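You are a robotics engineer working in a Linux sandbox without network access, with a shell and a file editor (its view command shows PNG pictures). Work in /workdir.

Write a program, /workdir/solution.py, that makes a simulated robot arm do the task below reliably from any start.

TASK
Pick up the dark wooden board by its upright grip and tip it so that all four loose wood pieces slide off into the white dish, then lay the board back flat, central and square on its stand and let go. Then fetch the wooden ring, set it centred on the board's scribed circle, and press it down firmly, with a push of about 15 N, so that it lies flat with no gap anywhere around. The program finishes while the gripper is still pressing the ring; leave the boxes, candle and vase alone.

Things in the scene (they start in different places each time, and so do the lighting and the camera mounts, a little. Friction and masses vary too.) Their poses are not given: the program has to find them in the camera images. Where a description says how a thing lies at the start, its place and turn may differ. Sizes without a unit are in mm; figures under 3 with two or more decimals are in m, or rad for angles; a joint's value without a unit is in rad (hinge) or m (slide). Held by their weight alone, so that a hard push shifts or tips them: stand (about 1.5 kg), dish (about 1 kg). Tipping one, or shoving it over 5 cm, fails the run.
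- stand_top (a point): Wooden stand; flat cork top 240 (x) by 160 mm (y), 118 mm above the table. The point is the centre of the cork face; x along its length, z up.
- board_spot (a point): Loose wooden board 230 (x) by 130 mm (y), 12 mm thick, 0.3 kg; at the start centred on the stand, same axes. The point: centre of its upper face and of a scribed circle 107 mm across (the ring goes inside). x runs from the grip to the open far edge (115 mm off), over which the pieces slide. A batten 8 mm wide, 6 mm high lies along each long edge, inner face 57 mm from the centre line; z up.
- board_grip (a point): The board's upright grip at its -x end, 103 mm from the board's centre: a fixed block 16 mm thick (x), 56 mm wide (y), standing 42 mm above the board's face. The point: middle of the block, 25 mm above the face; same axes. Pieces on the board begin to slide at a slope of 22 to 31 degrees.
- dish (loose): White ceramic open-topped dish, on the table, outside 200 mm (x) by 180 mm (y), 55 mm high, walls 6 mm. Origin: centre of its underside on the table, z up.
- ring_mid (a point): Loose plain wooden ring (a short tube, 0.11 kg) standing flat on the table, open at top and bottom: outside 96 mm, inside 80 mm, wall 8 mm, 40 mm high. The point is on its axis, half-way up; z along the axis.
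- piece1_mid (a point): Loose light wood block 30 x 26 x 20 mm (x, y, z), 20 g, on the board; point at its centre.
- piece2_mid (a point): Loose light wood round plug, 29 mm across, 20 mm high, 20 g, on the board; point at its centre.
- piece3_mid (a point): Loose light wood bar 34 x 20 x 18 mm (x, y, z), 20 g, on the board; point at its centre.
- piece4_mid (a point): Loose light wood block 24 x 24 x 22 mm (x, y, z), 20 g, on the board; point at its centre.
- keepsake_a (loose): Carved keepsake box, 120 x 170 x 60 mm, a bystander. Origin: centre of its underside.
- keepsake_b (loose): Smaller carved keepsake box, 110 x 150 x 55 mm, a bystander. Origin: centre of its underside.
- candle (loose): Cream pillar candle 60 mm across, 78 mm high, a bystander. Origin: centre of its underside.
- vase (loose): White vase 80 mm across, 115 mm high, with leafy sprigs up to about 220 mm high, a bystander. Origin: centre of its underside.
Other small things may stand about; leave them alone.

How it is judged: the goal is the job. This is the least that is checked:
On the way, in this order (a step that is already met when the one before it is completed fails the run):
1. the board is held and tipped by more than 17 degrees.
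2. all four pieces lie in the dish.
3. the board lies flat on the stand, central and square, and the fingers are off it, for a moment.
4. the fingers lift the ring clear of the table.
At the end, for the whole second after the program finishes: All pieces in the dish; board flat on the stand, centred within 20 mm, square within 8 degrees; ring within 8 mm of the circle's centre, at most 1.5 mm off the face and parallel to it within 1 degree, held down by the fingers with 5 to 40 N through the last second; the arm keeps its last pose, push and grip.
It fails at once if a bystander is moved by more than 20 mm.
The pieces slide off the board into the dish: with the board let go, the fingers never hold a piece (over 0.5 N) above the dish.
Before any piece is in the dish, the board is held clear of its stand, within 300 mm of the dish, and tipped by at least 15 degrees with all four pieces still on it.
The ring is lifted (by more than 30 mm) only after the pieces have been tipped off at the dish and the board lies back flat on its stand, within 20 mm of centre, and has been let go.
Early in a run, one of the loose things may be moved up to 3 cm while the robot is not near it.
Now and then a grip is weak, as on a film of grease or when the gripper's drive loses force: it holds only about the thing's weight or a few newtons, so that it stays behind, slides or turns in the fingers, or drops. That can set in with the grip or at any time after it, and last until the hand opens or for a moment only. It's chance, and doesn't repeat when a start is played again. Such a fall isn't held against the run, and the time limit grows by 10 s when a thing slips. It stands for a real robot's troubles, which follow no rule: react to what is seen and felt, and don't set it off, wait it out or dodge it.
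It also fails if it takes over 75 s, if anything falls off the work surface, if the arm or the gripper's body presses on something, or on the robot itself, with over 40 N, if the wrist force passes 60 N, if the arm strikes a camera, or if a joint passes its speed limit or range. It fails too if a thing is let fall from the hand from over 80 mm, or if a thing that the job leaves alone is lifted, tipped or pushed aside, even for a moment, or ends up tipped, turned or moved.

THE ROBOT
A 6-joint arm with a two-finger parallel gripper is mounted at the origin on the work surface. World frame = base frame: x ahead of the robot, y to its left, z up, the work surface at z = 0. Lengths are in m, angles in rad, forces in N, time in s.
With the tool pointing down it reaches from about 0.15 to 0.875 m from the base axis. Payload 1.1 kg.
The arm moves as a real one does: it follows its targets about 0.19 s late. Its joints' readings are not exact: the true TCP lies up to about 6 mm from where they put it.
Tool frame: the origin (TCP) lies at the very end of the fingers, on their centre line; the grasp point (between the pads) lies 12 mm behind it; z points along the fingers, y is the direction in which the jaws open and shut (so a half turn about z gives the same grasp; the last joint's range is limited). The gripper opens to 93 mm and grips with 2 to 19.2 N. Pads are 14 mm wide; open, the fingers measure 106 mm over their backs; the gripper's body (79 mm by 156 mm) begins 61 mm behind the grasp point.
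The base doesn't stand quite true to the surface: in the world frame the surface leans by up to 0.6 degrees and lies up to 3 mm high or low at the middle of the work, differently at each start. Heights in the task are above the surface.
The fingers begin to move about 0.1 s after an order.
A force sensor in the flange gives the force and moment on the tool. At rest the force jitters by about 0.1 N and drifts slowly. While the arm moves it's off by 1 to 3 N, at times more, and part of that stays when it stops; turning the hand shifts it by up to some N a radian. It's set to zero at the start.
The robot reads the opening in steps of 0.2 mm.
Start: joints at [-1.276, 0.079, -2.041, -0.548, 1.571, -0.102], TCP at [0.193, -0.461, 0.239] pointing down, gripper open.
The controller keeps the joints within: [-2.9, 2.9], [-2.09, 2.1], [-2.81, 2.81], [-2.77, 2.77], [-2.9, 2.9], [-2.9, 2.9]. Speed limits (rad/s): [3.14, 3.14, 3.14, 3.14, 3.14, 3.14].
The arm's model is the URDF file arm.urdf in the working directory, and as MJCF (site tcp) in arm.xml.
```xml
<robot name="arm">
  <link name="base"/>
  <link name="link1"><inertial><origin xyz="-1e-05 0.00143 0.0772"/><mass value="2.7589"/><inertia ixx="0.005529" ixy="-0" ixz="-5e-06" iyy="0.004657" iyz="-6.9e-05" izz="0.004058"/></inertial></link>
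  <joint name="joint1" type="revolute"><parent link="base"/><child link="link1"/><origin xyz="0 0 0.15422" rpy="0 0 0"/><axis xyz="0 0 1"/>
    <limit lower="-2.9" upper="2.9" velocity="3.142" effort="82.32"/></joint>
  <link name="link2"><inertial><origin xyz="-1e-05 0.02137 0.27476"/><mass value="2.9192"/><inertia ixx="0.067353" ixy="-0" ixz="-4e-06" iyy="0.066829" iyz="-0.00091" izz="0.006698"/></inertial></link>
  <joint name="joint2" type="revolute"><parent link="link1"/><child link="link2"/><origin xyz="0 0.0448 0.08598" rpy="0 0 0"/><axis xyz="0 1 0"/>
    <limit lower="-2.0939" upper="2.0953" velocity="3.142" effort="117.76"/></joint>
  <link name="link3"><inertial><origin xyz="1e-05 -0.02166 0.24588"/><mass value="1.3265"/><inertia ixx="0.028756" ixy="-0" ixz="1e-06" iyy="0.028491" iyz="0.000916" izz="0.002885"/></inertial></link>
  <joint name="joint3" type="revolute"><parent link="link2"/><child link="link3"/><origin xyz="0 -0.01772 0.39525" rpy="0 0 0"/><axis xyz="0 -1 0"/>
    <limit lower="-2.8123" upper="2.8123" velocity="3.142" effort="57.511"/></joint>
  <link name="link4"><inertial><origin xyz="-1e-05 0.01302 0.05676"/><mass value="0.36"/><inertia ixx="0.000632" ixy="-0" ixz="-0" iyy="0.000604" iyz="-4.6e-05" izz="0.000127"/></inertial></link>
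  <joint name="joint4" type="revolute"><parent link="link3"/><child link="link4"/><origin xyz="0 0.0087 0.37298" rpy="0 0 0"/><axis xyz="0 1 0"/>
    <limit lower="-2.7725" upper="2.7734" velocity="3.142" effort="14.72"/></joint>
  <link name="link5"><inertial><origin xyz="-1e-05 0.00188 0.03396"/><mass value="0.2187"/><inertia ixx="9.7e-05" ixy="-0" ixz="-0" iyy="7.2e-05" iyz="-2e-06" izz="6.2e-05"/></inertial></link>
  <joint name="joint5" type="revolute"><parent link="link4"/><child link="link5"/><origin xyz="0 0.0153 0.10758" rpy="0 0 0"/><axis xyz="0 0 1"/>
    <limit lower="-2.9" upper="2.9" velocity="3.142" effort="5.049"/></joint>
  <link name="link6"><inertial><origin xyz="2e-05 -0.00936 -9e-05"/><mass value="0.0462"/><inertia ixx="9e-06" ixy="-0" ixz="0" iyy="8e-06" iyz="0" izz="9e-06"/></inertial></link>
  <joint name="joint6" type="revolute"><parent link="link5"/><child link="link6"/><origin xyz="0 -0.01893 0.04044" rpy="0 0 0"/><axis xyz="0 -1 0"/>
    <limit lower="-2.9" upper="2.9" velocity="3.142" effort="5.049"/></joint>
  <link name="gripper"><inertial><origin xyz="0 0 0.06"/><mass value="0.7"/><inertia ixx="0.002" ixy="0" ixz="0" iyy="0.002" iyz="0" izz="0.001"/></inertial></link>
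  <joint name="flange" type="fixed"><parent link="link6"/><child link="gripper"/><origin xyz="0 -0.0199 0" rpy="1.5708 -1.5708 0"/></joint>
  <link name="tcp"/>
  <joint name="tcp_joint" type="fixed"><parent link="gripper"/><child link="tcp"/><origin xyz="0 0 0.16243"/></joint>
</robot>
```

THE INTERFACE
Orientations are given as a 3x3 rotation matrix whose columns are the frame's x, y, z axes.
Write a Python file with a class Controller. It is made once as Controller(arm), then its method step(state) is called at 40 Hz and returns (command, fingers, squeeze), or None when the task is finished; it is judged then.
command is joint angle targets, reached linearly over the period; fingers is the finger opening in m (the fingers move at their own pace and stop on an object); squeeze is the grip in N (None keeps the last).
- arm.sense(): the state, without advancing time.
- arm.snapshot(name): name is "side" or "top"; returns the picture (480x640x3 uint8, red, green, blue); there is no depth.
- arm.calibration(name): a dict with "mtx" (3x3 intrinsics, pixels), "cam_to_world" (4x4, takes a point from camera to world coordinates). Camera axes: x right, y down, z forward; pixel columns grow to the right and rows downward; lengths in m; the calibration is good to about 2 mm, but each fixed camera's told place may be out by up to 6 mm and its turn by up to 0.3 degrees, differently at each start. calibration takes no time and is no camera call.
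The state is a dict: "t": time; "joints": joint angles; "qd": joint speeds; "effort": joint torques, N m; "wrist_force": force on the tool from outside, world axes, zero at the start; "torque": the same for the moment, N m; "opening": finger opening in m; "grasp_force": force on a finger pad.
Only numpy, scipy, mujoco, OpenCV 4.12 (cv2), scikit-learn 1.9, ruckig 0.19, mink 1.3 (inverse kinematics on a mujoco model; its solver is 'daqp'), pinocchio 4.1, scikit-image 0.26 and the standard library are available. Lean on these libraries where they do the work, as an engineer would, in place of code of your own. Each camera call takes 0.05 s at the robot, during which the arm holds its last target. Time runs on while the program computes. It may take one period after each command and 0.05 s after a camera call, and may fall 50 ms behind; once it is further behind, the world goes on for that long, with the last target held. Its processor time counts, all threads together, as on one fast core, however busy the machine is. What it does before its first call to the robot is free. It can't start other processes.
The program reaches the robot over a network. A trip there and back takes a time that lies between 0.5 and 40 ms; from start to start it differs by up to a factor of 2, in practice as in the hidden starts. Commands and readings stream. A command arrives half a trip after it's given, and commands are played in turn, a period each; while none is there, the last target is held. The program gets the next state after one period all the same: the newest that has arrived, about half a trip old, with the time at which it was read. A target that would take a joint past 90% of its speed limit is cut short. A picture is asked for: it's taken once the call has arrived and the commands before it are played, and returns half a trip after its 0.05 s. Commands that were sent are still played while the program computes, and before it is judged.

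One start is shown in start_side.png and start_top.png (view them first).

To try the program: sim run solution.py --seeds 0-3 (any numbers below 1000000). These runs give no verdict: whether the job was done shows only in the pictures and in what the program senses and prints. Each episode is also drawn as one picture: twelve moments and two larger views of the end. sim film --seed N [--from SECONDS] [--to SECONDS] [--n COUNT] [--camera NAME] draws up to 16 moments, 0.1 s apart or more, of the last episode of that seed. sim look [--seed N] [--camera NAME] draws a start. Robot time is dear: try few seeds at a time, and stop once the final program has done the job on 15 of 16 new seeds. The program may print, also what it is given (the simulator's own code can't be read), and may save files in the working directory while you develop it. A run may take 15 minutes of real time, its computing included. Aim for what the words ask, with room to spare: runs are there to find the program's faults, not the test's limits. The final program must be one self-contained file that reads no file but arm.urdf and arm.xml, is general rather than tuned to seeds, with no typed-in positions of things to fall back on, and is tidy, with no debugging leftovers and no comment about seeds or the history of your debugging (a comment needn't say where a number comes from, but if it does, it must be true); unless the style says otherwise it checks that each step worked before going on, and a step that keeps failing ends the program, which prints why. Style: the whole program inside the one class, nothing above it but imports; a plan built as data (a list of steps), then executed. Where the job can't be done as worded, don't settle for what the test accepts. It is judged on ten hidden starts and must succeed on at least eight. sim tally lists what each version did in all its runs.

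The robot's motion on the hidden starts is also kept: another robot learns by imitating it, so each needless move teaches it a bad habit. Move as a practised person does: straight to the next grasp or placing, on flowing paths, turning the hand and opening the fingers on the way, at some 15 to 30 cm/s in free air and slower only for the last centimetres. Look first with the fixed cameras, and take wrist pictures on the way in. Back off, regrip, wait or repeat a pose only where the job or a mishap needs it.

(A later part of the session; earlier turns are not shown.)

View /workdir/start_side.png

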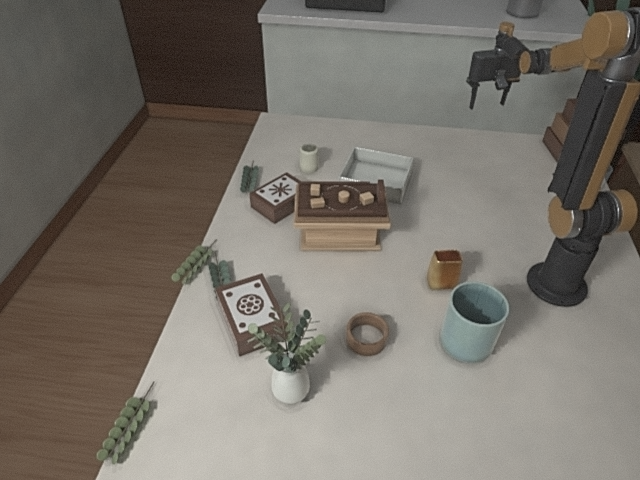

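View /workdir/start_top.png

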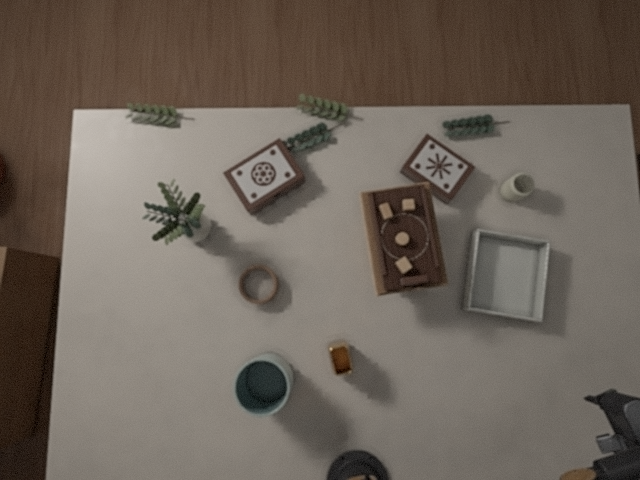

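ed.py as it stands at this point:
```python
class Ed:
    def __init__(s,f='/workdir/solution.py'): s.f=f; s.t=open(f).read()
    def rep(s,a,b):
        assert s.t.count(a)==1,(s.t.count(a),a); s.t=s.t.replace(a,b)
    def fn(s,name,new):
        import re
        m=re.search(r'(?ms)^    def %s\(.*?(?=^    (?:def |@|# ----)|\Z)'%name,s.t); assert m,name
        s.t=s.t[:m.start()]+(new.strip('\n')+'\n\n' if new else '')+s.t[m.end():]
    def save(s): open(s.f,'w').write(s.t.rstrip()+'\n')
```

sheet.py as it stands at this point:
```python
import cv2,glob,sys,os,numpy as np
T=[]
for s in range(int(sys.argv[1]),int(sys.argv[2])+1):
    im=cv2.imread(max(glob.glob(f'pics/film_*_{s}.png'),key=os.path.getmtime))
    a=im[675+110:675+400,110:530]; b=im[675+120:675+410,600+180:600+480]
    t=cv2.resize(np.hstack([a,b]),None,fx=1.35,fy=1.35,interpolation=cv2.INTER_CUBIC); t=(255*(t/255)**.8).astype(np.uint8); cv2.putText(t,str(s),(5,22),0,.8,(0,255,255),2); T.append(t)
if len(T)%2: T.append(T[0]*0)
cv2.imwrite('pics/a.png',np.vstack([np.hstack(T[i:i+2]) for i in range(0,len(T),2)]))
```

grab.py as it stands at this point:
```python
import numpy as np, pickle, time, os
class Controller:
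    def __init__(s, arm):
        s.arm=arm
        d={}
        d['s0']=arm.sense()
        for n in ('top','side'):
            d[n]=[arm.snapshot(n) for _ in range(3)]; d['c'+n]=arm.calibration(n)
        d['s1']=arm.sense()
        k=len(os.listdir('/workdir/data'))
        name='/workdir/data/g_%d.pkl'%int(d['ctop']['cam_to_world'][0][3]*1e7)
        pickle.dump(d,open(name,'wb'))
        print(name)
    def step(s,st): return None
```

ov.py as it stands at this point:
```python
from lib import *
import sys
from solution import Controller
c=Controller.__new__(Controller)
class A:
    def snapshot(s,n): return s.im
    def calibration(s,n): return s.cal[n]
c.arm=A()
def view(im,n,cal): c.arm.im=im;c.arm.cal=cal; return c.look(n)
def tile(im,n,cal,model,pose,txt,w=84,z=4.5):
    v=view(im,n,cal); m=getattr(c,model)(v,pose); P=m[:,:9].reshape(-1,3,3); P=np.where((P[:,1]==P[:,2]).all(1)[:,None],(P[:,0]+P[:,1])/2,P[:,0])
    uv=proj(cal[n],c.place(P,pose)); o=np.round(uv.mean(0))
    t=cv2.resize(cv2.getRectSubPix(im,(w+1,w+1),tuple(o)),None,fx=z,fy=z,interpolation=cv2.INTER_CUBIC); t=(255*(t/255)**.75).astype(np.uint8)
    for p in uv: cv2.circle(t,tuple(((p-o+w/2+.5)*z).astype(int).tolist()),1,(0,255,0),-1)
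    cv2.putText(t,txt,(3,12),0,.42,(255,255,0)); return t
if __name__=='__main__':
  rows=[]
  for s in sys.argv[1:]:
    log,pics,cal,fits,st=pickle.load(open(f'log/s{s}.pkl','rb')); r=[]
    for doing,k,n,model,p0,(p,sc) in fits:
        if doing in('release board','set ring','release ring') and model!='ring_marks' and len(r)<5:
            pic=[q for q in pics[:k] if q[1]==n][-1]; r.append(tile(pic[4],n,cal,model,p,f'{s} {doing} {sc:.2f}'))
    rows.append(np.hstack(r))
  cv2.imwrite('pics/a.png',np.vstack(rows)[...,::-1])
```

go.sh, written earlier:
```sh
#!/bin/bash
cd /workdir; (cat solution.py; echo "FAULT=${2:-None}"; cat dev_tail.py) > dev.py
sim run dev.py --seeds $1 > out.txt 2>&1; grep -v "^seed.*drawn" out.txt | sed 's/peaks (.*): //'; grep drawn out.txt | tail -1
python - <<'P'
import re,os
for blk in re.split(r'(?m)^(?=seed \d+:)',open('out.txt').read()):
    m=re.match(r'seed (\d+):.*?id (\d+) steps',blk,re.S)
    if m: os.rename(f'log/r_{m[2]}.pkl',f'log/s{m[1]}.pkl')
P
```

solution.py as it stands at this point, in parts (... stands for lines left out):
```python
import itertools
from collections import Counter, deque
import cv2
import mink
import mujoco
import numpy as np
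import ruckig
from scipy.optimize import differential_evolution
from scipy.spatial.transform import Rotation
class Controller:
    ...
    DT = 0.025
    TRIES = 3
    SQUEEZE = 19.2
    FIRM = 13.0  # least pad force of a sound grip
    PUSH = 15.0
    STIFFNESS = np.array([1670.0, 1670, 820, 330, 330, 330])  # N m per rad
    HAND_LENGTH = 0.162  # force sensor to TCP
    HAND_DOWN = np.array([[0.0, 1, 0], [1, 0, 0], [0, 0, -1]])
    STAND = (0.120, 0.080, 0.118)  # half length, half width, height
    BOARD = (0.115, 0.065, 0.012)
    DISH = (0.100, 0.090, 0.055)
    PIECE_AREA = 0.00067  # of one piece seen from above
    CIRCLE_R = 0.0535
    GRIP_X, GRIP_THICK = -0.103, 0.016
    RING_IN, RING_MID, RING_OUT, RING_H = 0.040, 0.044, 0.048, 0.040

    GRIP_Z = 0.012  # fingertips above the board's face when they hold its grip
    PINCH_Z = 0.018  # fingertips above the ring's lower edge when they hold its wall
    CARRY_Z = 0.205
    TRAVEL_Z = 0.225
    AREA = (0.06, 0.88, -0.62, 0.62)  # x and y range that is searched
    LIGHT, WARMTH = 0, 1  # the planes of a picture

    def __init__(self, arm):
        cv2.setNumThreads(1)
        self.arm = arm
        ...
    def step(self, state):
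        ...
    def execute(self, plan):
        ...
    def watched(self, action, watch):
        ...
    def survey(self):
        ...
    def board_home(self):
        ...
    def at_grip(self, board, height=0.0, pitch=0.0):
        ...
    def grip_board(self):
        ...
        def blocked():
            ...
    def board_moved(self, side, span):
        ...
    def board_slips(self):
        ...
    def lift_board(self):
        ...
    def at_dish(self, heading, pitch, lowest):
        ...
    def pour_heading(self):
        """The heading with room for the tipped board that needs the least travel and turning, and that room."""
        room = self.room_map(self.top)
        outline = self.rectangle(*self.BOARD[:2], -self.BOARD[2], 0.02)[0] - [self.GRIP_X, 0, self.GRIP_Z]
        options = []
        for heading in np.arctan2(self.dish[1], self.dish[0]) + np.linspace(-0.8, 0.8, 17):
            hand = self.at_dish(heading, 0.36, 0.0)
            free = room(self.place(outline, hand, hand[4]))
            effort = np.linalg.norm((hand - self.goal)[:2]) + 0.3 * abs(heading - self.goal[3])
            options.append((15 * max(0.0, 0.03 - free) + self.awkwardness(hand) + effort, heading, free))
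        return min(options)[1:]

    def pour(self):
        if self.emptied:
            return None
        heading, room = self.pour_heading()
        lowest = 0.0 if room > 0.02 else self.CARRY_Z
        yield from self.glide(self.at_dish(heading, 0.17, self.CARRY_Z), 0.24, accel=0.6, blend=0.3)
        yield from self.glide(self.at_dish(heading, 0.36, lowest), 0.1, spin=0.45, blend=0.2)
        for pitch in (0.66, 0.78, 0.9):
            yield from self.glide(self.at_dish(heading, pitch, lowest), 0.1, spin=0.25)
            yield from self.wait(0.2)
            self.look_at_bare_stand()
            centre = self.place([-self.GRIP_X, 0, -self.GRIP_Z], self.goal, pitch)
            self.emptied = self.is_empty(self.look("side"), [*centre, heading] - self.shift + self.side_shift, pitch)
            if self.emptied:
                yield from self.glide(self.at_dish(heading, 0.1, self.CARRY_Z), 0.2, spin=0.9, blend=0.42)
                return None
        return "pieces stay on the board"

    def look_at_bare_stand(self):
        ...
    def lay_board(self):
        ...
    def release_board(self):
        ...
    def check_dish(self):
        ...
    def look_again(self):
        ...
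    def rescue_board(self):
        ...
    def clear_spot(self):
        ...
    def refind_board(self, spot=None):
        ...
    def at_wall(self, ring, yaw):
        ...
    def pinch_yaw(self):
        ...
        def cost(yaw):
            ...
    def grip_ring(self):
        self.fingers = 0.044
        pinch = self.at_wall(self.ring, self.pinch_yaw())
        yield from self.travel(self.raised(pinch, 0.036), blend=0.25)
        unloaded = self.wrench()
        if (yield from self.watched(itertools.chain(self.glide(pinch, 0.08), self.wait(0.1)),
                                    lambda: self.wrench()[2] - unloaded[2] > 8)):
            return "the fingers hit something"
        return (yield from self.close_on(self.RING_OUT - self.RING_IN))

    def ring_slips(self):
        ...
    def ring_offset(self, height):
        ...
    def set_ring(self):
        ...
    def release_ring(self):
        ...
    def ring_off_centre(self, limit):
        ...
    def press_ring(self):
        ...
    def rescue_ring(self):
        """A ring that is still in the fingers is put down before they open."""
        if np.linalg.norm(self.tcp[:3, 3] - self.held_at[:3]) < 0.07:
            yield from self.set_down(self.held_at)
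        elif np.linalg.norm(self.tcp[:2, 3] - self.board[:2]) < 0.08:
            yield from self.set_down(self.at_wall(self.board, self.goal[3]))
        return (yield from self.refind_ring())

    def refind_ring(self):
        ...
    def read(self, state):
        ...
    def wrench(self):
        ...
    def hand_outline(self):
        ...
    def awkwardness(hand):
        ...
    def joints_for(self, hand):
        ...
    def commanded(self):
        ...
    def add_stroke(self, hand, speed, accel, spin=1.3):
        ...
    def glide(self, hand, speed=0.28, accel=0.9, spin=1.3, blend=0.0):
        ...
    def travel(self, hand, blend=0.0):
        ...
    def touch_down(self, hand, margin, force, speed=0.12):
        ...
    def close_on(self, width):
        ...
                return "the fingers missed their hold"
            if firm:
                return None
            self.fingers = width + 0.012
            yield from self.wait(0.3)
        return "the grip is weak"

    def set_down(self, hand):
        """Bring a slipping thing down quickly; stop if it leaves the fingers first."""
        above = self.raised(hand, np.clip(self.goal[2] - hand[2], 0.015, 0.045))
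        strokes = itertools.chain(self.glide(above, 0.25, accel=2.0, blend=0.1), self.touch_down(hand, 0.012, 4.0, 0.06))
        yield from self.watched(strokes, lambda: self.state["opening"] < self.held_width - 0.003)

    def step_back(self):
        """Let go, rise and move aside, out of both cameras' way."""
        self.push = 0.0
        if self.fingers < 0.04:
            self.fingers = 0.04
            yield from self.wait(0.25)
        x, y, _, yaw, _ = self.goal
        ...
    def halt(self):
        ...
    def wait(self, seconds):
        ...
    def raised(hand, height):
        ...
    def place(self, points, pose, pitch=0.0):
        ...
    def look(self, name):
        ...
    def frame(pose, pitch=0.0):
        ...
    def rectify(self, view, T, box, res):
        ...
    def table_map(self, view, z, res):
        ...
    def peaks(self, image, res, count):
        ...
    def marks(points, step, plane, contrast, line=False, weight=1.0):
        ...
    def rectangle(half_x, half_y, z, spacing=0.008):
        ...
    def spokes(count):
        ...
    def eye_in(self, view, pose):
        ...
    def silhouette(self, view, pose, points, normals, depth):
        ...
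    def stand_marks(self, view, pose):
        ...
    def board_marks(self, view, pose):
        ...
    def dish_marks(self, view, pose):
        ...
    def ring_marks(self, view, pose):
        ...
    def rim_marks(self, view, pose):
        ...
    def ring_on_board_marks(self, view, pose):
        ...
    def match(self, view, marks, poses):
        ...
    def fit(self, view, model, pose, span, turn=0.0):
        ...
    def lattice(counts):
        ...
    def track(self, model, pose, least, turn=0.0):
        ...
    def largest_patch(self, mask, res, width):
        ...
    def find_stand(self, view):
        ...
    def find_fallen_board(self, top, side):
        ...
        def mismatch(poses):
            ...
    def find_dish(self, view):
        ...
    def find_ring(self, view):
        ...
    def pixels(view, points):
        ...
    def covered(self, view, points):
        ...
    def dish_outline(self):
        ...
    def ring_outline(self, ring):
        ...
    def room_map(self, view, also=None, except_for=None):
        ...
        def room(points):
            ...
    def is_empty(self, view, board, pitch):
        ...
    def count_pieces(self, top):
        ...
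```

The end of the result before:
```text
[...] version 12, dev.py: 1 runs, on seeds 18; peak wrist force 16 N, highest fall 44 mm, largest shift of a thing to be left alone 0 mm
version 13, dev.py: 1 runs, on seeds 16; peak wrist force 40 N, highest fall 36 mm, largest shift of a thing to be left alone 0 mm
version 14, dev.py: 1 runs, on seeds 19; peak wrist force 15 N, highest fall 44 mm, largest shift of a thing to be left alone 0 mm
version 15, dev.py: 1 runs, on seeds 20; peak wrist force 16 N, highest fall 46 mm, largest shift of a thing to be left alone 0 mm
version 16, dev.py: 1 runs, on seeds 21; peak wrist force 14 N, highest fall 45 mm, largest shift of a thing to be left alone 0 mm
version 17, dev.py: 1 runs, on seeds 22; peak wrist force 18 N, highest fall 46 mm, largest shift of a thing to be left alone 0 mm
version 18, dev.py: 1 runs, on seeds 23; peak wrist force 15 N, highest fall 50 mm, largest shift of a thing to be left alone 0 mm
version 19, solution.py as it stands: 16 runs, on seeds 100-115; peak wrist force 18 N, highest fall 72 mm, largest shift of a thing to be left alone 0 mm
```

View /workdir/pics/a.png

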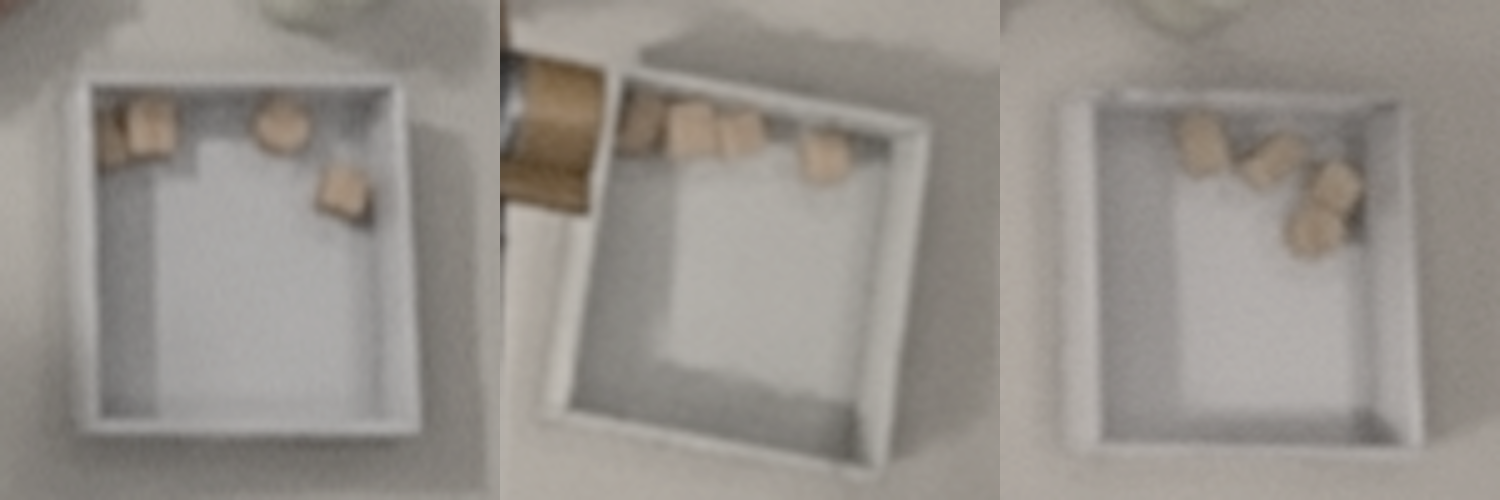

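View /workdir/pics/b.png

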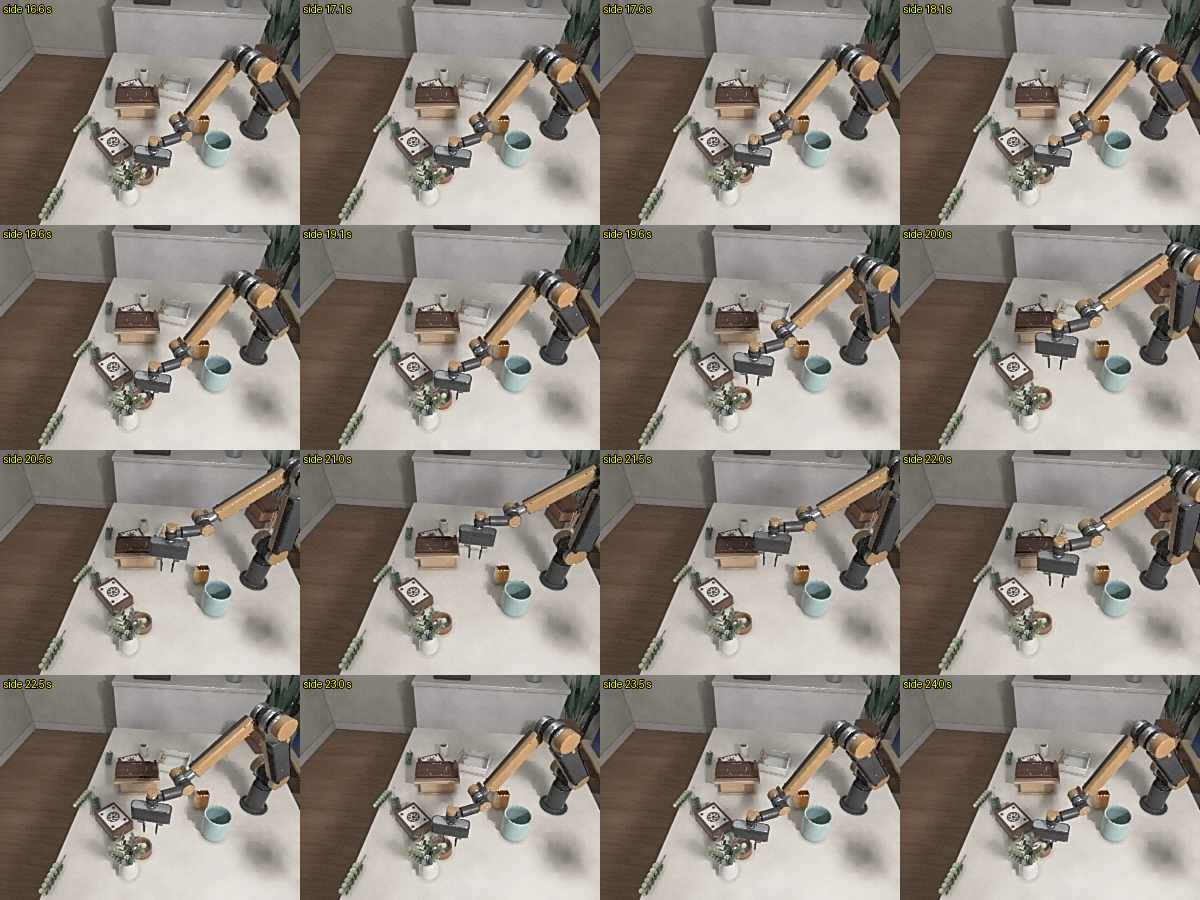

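```bash
cd /workdir; sim tally exp.py; sim tally dev.py | head -8; python - <<'E'
import pickle,numpy as np
for s in (9,13,15,18,19,21,22,23):
    log=pickle.load(open(f'log/s{s}.pkl','rb'))[0]
    L=[l['cmd'] for l in log if l['tag']=='pour']; c=min(L[:int(len(L)*.8)],key=lambda c:abs(c[4]-.42))
    print(s,'edge height at 24 deg: %.0f mm'%(1e3*(c[2]-.218*np.sin(c[4])-.024*np.cos(c[4]))))
E
```

```text
versions 1-7: 40 runs
version 8, dev.py: 1 runs, on seeds 16; peak wrist force 10 N, highest fall 51 mm, largest shift of a thing to be left alone 0 mm
version 9, dev.py: 1 runs, on seeds 17; peak wrist force 4 N, highest fall 43 mm, largest shift of a thing to be left alone 0 mm
version 10, dev.py: 1 runs, on seeds 16; peak wrist force 26 N, highest fall 49 mm, largest shift of a thing to be left alone 0 mm
version 11, dev.py: 1 runs, on seeds 17; peak wrist force 27 N, highest fall 35 mm, largest shift of a thing to be left alone 0 mm
version 12, dev.py: 1 runs, on seeds 18; peak wrist force 16 N, highest fall 44 mm, largest shift of a thing to be left alone 0 mm
version 13, dev.py: 1 runs, on seeds 16; peak wrist force 40 N, highest fall 36 mm, largest shift of a thing to be left alone 0 mm
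version 14, dev.py: 1 runs, on seeds 19; peak wrist force 15 N, highest fall 44 mm, largest shift of a thing to be left alone 0 mm
version 15, dev.py: 1 runs, on seeds 20; peak wrist force 16 N, highest fall 46 mm, largest shift of a thing to be left alone 0 mm
version 16, dev.py: 1 runs, on seeds 21; peak wrist force 14 N, highest fall 45 mm, largest shift of a thing to be left alone 0 mm
version 17, dev.py: 1 runs, on seeds 22; peak wrist force 18 N, highest fall 46 mm, largest shift of a thing to be left alone 0 mm
version 18, dev.py: 1 runs, on seeds 23; peak wrist force 15 N, highest fall 50 mm, largest shift of a thing to be left alone 0 mm
version 19, solution.py: 16 runs, on seeds 100-115; peak wrist force 18 N, highest fall 72 mm, largest shift of a thing to be left alone 0 mm
versions 1-7: 40 runs
version 8, dev.py: 1 runs, on seeds 16; peak wrist force 10 N, highest fall 51 mm, largest shift of a thing to be left alone 0 mm
version 9, dev.py: 1 runs, on seeds 17; peak wrist force 4 N, highest fall 43 mm, largest shift of a thing to be left alone 0 mm
version 10, dev.py: 1 runs, on seeds 16; peak wrist force 26 N, highest fall 49 mm, largest shift of a thing to be left alone 0 mm
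version 11, dev.py: 1 runs, on seeds 17; peak wrist force 27 N, highest fall 35 mm, largest shift of a thing to be left alone 0 mm
version 12, dev.py: 1 runs, on seeds 18; peak wrist force 16 N, highest fall 44 mm, largest shift of a thing to be left alone 0 mm
version 13, dev.py: 1 runs, on seeds 16; peak wrist force 40 N, highest fall 36 mm, largest shift of a thing to be left alone 0 mm
version 14, dev.py: 1 runs, on seeds 19; peak wrist force 15 N, highest fall 44 mm, largest shift of a thing to be left alone 0 mm
9 edge height at 24 deg: 99 mm
13 edge height at 24 deg: 99 mm
15 edge height at 24 deg: 99 mm
18 edge height at 24 deg: 72 mm
19 edge height at 24 deg: 72 mm
21 edge height at 24 deg: 72 mm
22 edge height at 24 deg: 72 mm
23 edge height at 24 deg: 72 mm
```

```bash
cd /workdir; python - <<'E'
from ed import *
e=Ed()
e.rep("    CARRY_Z = 0.205\n","    POUR_Z = 0.180  # least height of the hand at the dish\n    CARRY_Z = 0.205\n")
e.rep("and turning, and that room.","and turning.")
e.rep("self.at_dish(heading, 0.36, 0.0)","self.at_dish(heading, 0.36, self.POUR_Z)")
e.rep("+ effort, heading, free))\n        return min(options)[1:]","+ effort, heading))\n        return min(options)[1]")
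e.rep('''        heading, room = self.pour_heading()
        lowest = 0.0 if room > 0.02 else self.CARRY_Z
''','''        heading = self.pour_heading()
''')
e.rep("self.at_dish(heading, 0.36, lowest)","self.at_dish(heading, 0.36, self.POUR_Z)")
e.rep("self.at_dish(heading, pitch, lowest), 0.1","self.at_dish(heading, pitch, self.POUR_Z), 0.1")
e.fn('set_down','''
    def set_down(self, hand):
        """Bring a slipping thing down quickly; stop if it leaves the fingers first. True if it is still held."""
        height = np.clip(self.goal[2] - hand[2], 0.0, 0.045)
        strokes = itertools.chain(self.glide(self.raised(hand, height), 0.25, accel=2.0, blend=0.1),
                                  self.touch_down(hand, min(height, 0.012), 4.0, 0.06))
        return not (yield from self.watched(strokes, lambda: self.state["opening"] < self.held_width - 0.003))
''')
e.rep('''            yield from self.set_down(self.held_at)
''','''            if (yield from self.set_down(self.held_at)):
                self.fingers = 0.044
                yield from self.wait(0.3)
                return None
''')
e.rep('before they open."""','before they open; a lost one is looked for."""')
e.rep('''        yield from self.travel(self.raised(pinch, 0.036), blend=0.25)
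''','''        if np.linalg.norm((pinch - self.goal)[:3]) > 0.025:
            yield from self.travel(self.raised(pinch, 0.036), blend=0.25)
''')
e.save()
E
awk 'length>120{print FILENAME": "FNR}' solution.py; ./go.sh 24 "('set ring',0.1,99,5.0)"; sim run solution.py --seeds 200-207 | grep -v drawn | sed 's/peaks (.*): //' | grep -v printed; python sheet.py 200 207; sim tally | tail -2
```

View /workdir/pics/a.png

```text
seed 24: ran (28.01 s, 0.07 s of it while the program computed)
  {'wrist_N': 16.55, 'joint_speed': 0.36}
  printed:
    The board lies 1.5 mm and 0.3 degrees off.
    15.4 s, set ring: the ring slips
     WEAK set ring 15.43 5.1
     off set ring [-0.8  0. ]
     off release ring [0.7 0. ]
    The ring lies 0.7 mm from the circle's centre.
     off press ring [ 1.9 -1.5]
    The ring lies 2.4 mm from the circle's centre.
    The push is 14.1 N, 1 mm from the middle of the jaws.
    Done after 26.5 s.
    id 4045329 steps {'survey': 0.0, 'grip board': 0.3, 'lift board': 4.4, 'pour': 5.1, 'lay board': 9.2, 'release board': 11.5, 'check dish': 11.7, 'grip ring': 11.9, 'set ring': 15.2, 'release ring': 21.0, 'press ring': 21.1}
1 run
seed 24 drawn, picture: /workdir/pics/film_68_24.png
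seed 200: ran (30.72 s, 0.08 s of it while the program computed)
  {'wrist_N': 58.66, 'joint_speed': 0.33}
    The board lies 1.7 mm and 0.8 degrees off.
    16.8 s, set ring: the ring slips
    The ring lies 2.0 mm from the circle's centre.
    The ring lies 2.0 mm from the circle's centre.
    The push is 15.7 N, 2 mm from the middle of the jaws.
    Done after 29.2 s.
seed 201: ran (2.61 s, 0.32 s of it while the program computed)
  {'wrist_N': 0.05, 'joint_speed': 0.0}
    0.0 s, survey: no dish in view
    0.5 s, survey: no dish in view
    1.0 s, survey: no dish in view
    Stopped: 'survey' failed 3 times.
seed 202: ran (26.12 s, 0.08 s of it while the program computed)
  {'wrist_N': 17.17, 'joint_speed': 0.32}
    The board lies 1.4 mm and 0.5 degrees off.
    The ring lies 0.4 mm from the circle's centre.
    The ring lies 0.8 mm from the circle's centre.
    The push is 15.8 N, 2 mm from the middle of the jaws.
    Done after 24.6 s.
seed 203: ran (27.5 s, 0.07 s of it while the program computed)
  {'wrist_N': 17.06, 'joint_speed': 0.35}
    The board lies 1.9 mm and 0.4 degrees off.
    The ring lies 1.4 mm from the circle's centre.
    The ring lies 1.7 mm from the circle's centre.
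    The push is 15.8 N, 2 mm from the middle of the jaws.
    Done after 26.0 s.
seed 204: ran (27.77 s, 0.07 s of it while the program computed)
  {'wrist_N': 16.62, 'joint_speed': 0.34}
    The board lies 1.7 mm and 0.4 degrees off.
    The ring lies 1.2 mm from the circle's centre.
    The ring lies 3.0 mm from the circle's centre.
    The push is 15.3 N, 3 mm from the middle of the jaws.
    Done after 26.3 s.
seed 205: ran (25.32 s, 0.17 s of it while the program computed)
  {'wrist_N': 16.59, 'joint_speed': 0.38}
    The board lies 1.9 mm and 0.2 degrees off.
    The ring lies 1.9 mm from the circle's centre.
    The ring lies 3.0 mm from the circle's centre.
    The push is 16.3 N, 0 mm from the middle of the jaws.
    Done after 23.9 s.
seed 206: ran (2.64 s, 0.3 s of it while the program computed)
  {'wrist_N': 0.08, 'joint_speed': 0.01}
    0.0 s, survey: no dish in view
    0.5 s, survey: no dish in view
    1.0 s, survey: no dish in view
    Stopped: 'survey' failed 3 times.
seed 207: ran (27.22 s, 0.08 s of it while the program computed)
  {'wrist_N': 14.82, 'joint_speed': 0.36}
    The board lies 2.3 mm and 0.6 degrees off.
    The ring lies 2.0 mm from the circle's centre.
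    The ring lies 3.4 mm from the circle's centre.
    The push is 15.0 N, 10 mm from the middle of the jaws.
    Done after 25.8 s.
8 run
version 20, dev.py: 1 runs, on seeds 24; peak wrist force 17 N, highest fall 43 mm, largest shift of a thing to be left alone 0 mm
version 21, solution.py as it stands: 8 runs, on seeds 200-207; peak wrist force 59 N, highest fall 56 mm, largest shift of a thing to be left alone 0 mm
```

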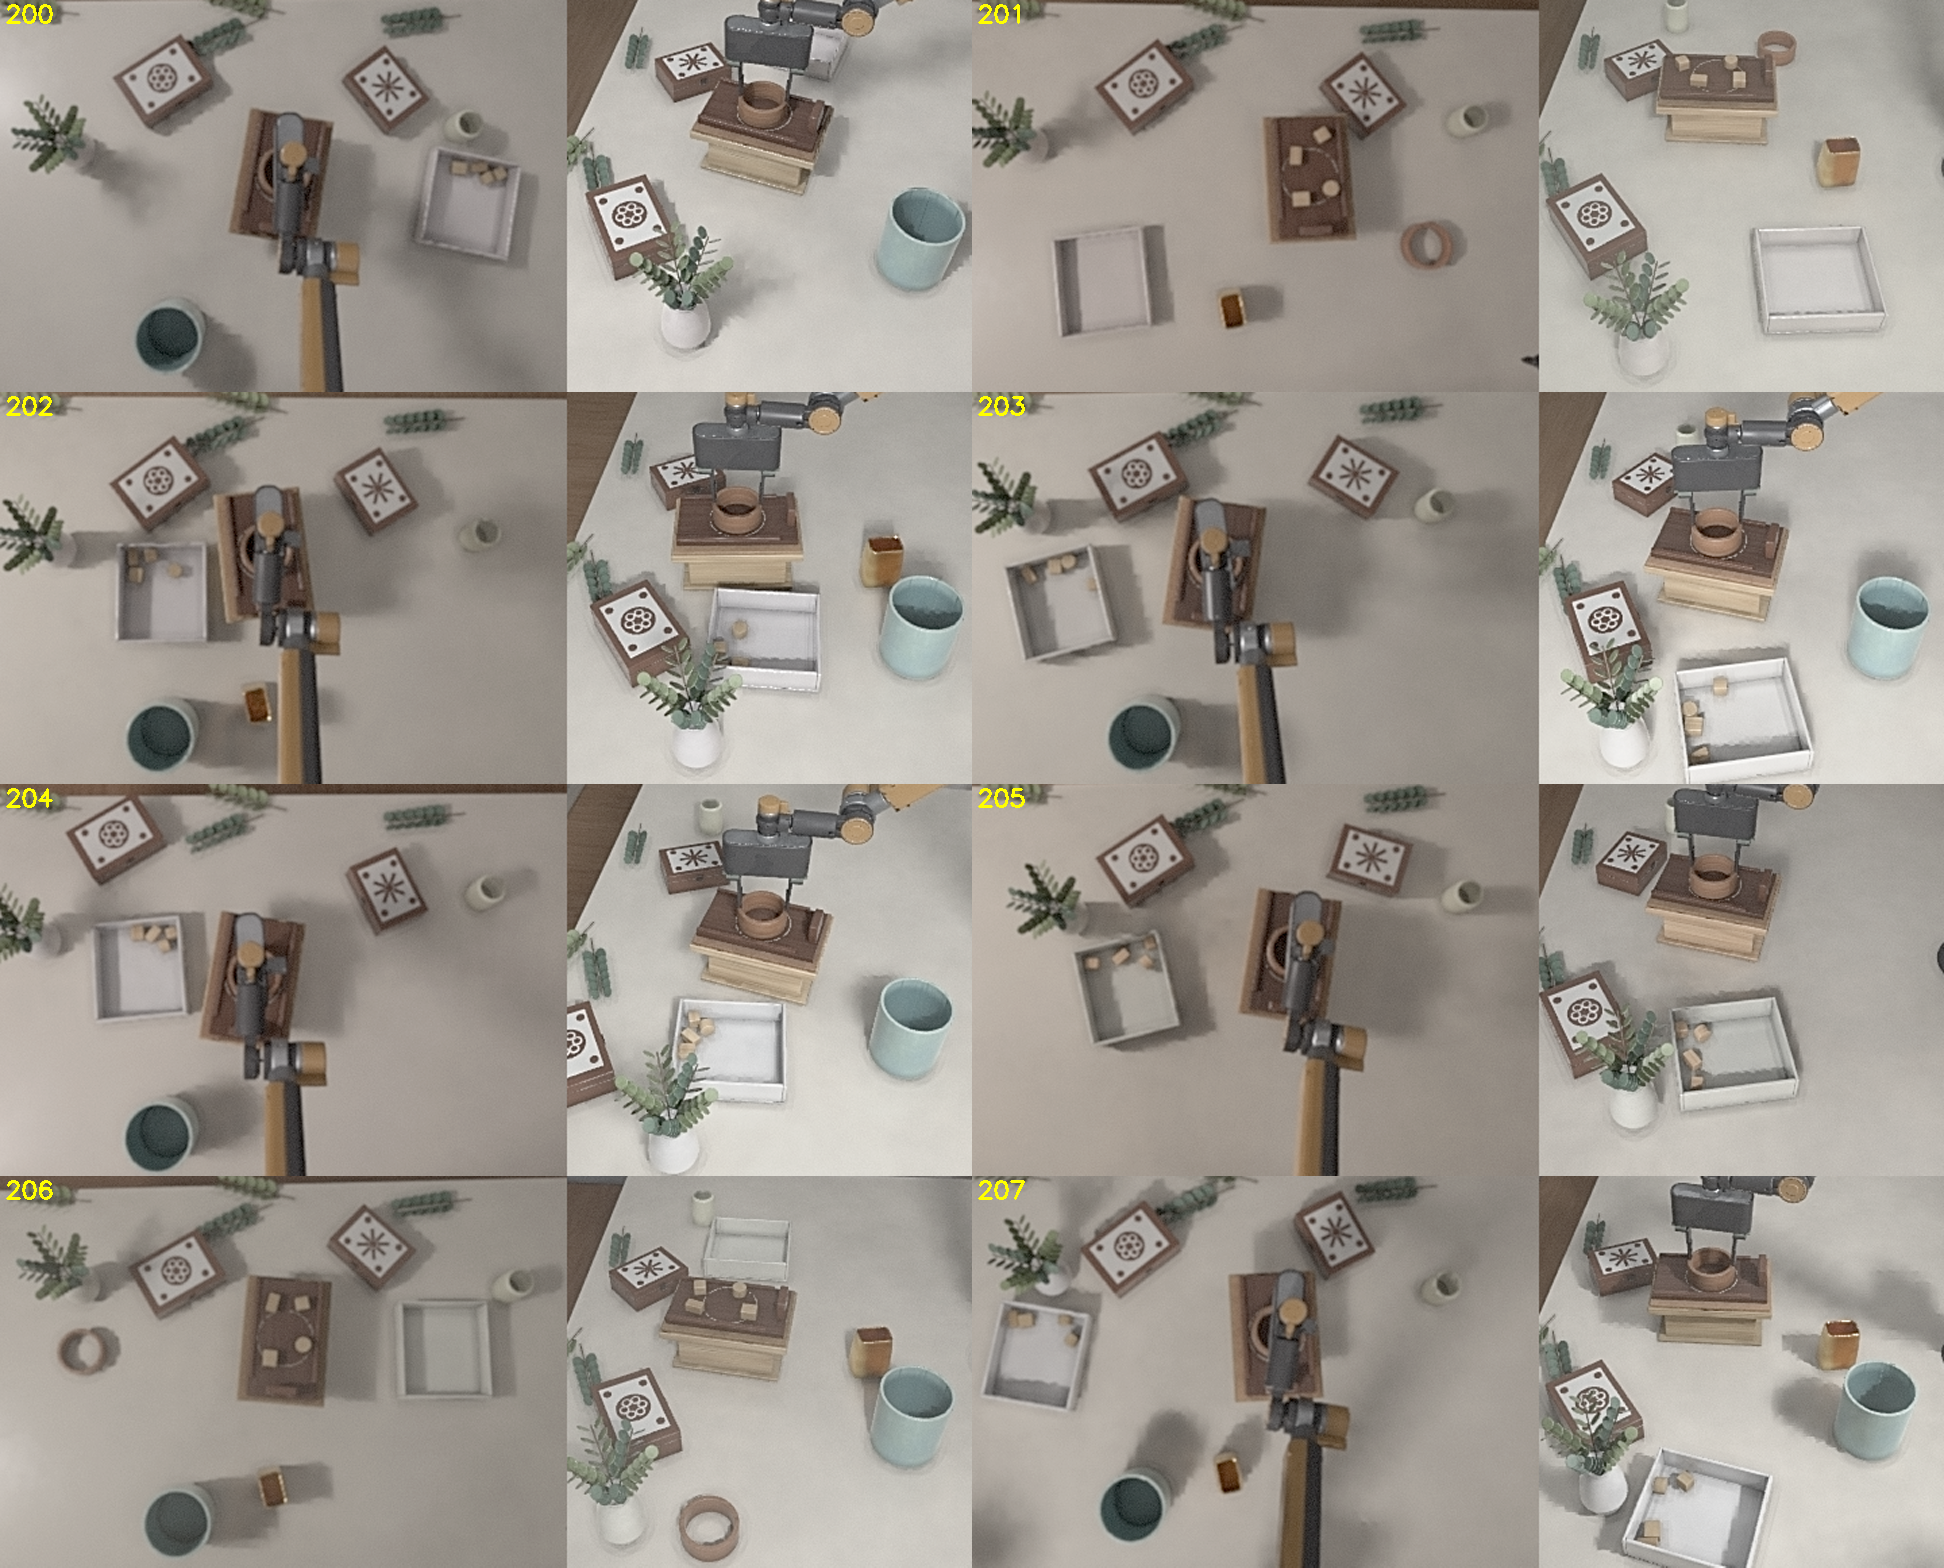

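```bash
cd /workdir; sim film --seed 200 --from 16.4 --to 19.4 --n 16; cp $(ls -t pics/part_*_200.png | head -1) pics/b.png
sed -i 's/range(3)/range(1)/' grab.py; for r in 201 206 30-49; do sim run grab.py --seeds $r > out.txt; python - <<'E'
import re,os
for s,f in re.findall(r'seed (\d+):.*?(/workdir/data/g_\d+.pkl)',open('out.txt').read(),re.S): os.rename(f,f'data/s{s}.pkl')
E
done
cat > t6.py <<'E'
from ov import *
import glob,re,time
T=[]
for s in sorted(int(re.search(r's(\d+)',f)[1]) for f in glob.glob('data/s*.pkl')):
    d=load(s); cal={n:d['c'+n] for n in('top','side')}; top,side=[view(d[n][0],n,cal) for n in('top','side')]
    c.stand,s1=c.find_stand(top); b,_=c.fit(top,c.board_marks,c.board_home(),.009); bs,s2=c.fit(side,c.board_marks,b,.021,.05); c.side_shift=(bs-b)*[1,1,0,0]
    t=time.process_time(); di,s3=c.find_dish(top,*([side] if c.find_dish.__code__.co_argcount>2 else [])); t=time.process_time()-t; r,s4=c.find_ring(top)
    print(s,'stand %.2f board %.2f (%.0f mm) ring %.2f dish %.2f'%(s1,s2,np.linalg.norm(c.side_shift)*1e3,s4,s3),di.round(3),'%.2fs'%t)
    if s in(201,206,3):
        L,W=c.table_map(top,.055,.004); cool=cv2.blur(np.clip(-W/.05,-1,1)*(L>-.6),(43,43))
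        T.append(np.hstack([L*200+128,W*1500+128,cool*128+128]))
cv2.imwrite('pics/a.png',cv2.resize(np.vstack(T).clip(0,255).astype(np.uint8),None,fx=2,fy=2))
E
python t6.py
```

View /workdir/pics/a.png

View /workdir/pics/b.png

```text
picture: /workdir/pics/part_4_200.png
0 stand 0.63 board 0.52 (7 mm) ring 0.59 dish 0.70 [ 0.397 -0.272  0.     0.239] 0.08s
1 stand 0.59 board 0.62 (8 mm) ring 0.50 dish 0.70 [ 0.485 -0.168  0.    -0.113] 0.08s
2 stand 0.62 board 0.40 (10 mm) ring 0.54 dish 0.64 [ 0.469 -0.256  0.     0.092] 0.07s
3 stand 0.69 board 0.45 (4 mm) ring 0.47 dish 0.29 [0.424 0.392 0.    0.139] 0.07s
4 stand 0.61 board 0.54 (5 mm) ring 0.49 dish 0.59 [ 0.44  -0.312  0.     0.224] 0.07s
5 stand 0.65 board 0.41 (4 mm) ring 0.45 dish 0.46 [0.522 0.37  0.    0.191] 0.09s
6 stand 0.49 board 0.48 (2 mm) ring 0.41 dish 0.37 [0.466 0.424 0.    0.184] 0.12s
7 stand 0.64 board 0.42 (5 mm) ring 0.46 dish 0.47 [0.452 0.331 0.    0.216] 0.07s
8 stand 0.61 board 0.44 (6 mm) ring 0.43 dish 0.69 [ 0.509 -0.267  0.    -0.054] 0.07s
9 stand 0.65 board 0.41 (15 mm) ring 0.41 dish 0.60 [ 0.404 -0.347  0.     0.019] 0.09s
10 stand 0.51 board 0.40 (9 mm) ring 0.44 dish 0.48 [0.366 0.375 0.    0.05 ] 0.07s
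11 stand 0.66 board 0.33 (12 mm) ring 0.63 dish 0.49 [0.377 0.206 0.    0.157] 0.10s
12 stand 0.60 board 0.52 (4 mm) ring 0.55 dish 0.60 [ 0.496 -0.325  0.     0.18 ] 0.09s
13 stand 0.52 board 0.45 (8 mm) ring 0.39 dish 0.50 [0.468 0.311 0.    0.05 ] 0.08s
14 stand 0.67 board 0.39 (8 mm) ring 0.46 dish 0.60 [0.432 0.28  0.    0.187] 0.13s
15 stand 0.51 board 0.44 (8 mm) ring 0.38 dish 0.34 [0.45  0.378 0.    0.037] 0.08s
30 stand 0.64 board 0.42 (10 mm) ring 0.59 dish 0.61 [0.394 0.274 0.    0.22 ] 0.09s
31 stand 0.60 board 0.53 (13 mm) ring 0.41 dish 0.50 [ 0.532  0.378  0.    -0.181] 0.07s
32 stand 0.61 board 0.50 (8 mm) ring 0.48 dish 0.71 [ 0.41  -0.241  0.    -0.219] 0.09s
33 stand 0.59 board 0.40 (8 mm) ring 0.59 dish 0.51 [ 0.471  0.231  0.    -0.13 ] 0.07s
34 stand 0.50 board 0.43 (8 mm) ring 0.39 dish 0.39 [0.452 0.418 0.    0.176] 0.12s
35 stand 0.47 board 0.51 (8 mm) ring 0.40 dish 0.05 [0.757 0.595 0.    1.329] 0.35s
36 stand 0.57 board 0.31 (3 mm) ring 0.48 dish 0.56 [ 0.518  0.321  0.    -0.038] 0.08s
37 stand 0.66 board 0.38 (2 mm) ring 0.62 dish 0.55 [ 0.58  -0.298  0.    -0.238] 0.08s
38 stand 0.58 board 0.37 (6 mm) ring 0.48 dish 0.04 [0.827 0.596 0.    1.47 ] 0.36s
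39 stand 0.63 board 0.50 (4 mm) ring 0.47 dish 0.59 [0.478 0.276 0.    0.011] 0.08s
40 stand 0.58 board 0.44 (7 mm) ring 0.37 dish 0.58 [ 0.499 -0.369  0.    -0.113] 0.08s
41 stand 0.53 board 0.32 (22 mm) ring 0.46 dish 0.56 [ 0.396 -0.338  0.     0.204] 0.08s
42 stand 0.49 board 0.41 (2 mm) ring 0.37 dish 0.59 [ 0.461 -0.344  0.    -0.224] 0.08s
43 stand 0.68 board 0.37 (6 mm) ring 0.45 dish 0.57 [ 0.367 -0.426  0.     0.134] 0.08s
44 stand 0.65 board 0.39 (4 mm) ring 0.45 dish 0.60 [ 0.426 -0.329  0.    -0.113] 0.08s
45 stand 0.59 board 0.34 (8 mm) ring 0.50 dish 0.41 [ 0.482  0.278  0.    -0.17 ] 0.13s
46 stand 0.64 board 0.27 (6 mm) ring 0.38 dish 0.51 [0.406 0.28  0.    0.096] 0.17s
47 stand 0.61 board 0.49 (11 mm) ring 0.50 dish 0.72 [ 0.422 -0.223  0.     0.112] 0.11s
48 stand 0.66 board 0.51 (9 mm) ring 0.60 dish 0.55 [ 0.475 -0.38   0.    -0.18 ] 0.09s
49 stand 0.58 board 0.37 (4 mm) ring 0.37 dish 0.51 [ 0.454 -0.401  0.     0.08 ] 0.08s
201 stand 0.65 board 0.30 (8 mm) ring 0.48 dish 0.02 [0.355 0.628 0.    0.011] 0.33s
206 stand 0.52 board 0.37 (5 mm) ring 0.30 dish 0.03 [ 0.362  0.641  0.    -0.   ] 0.26s
```

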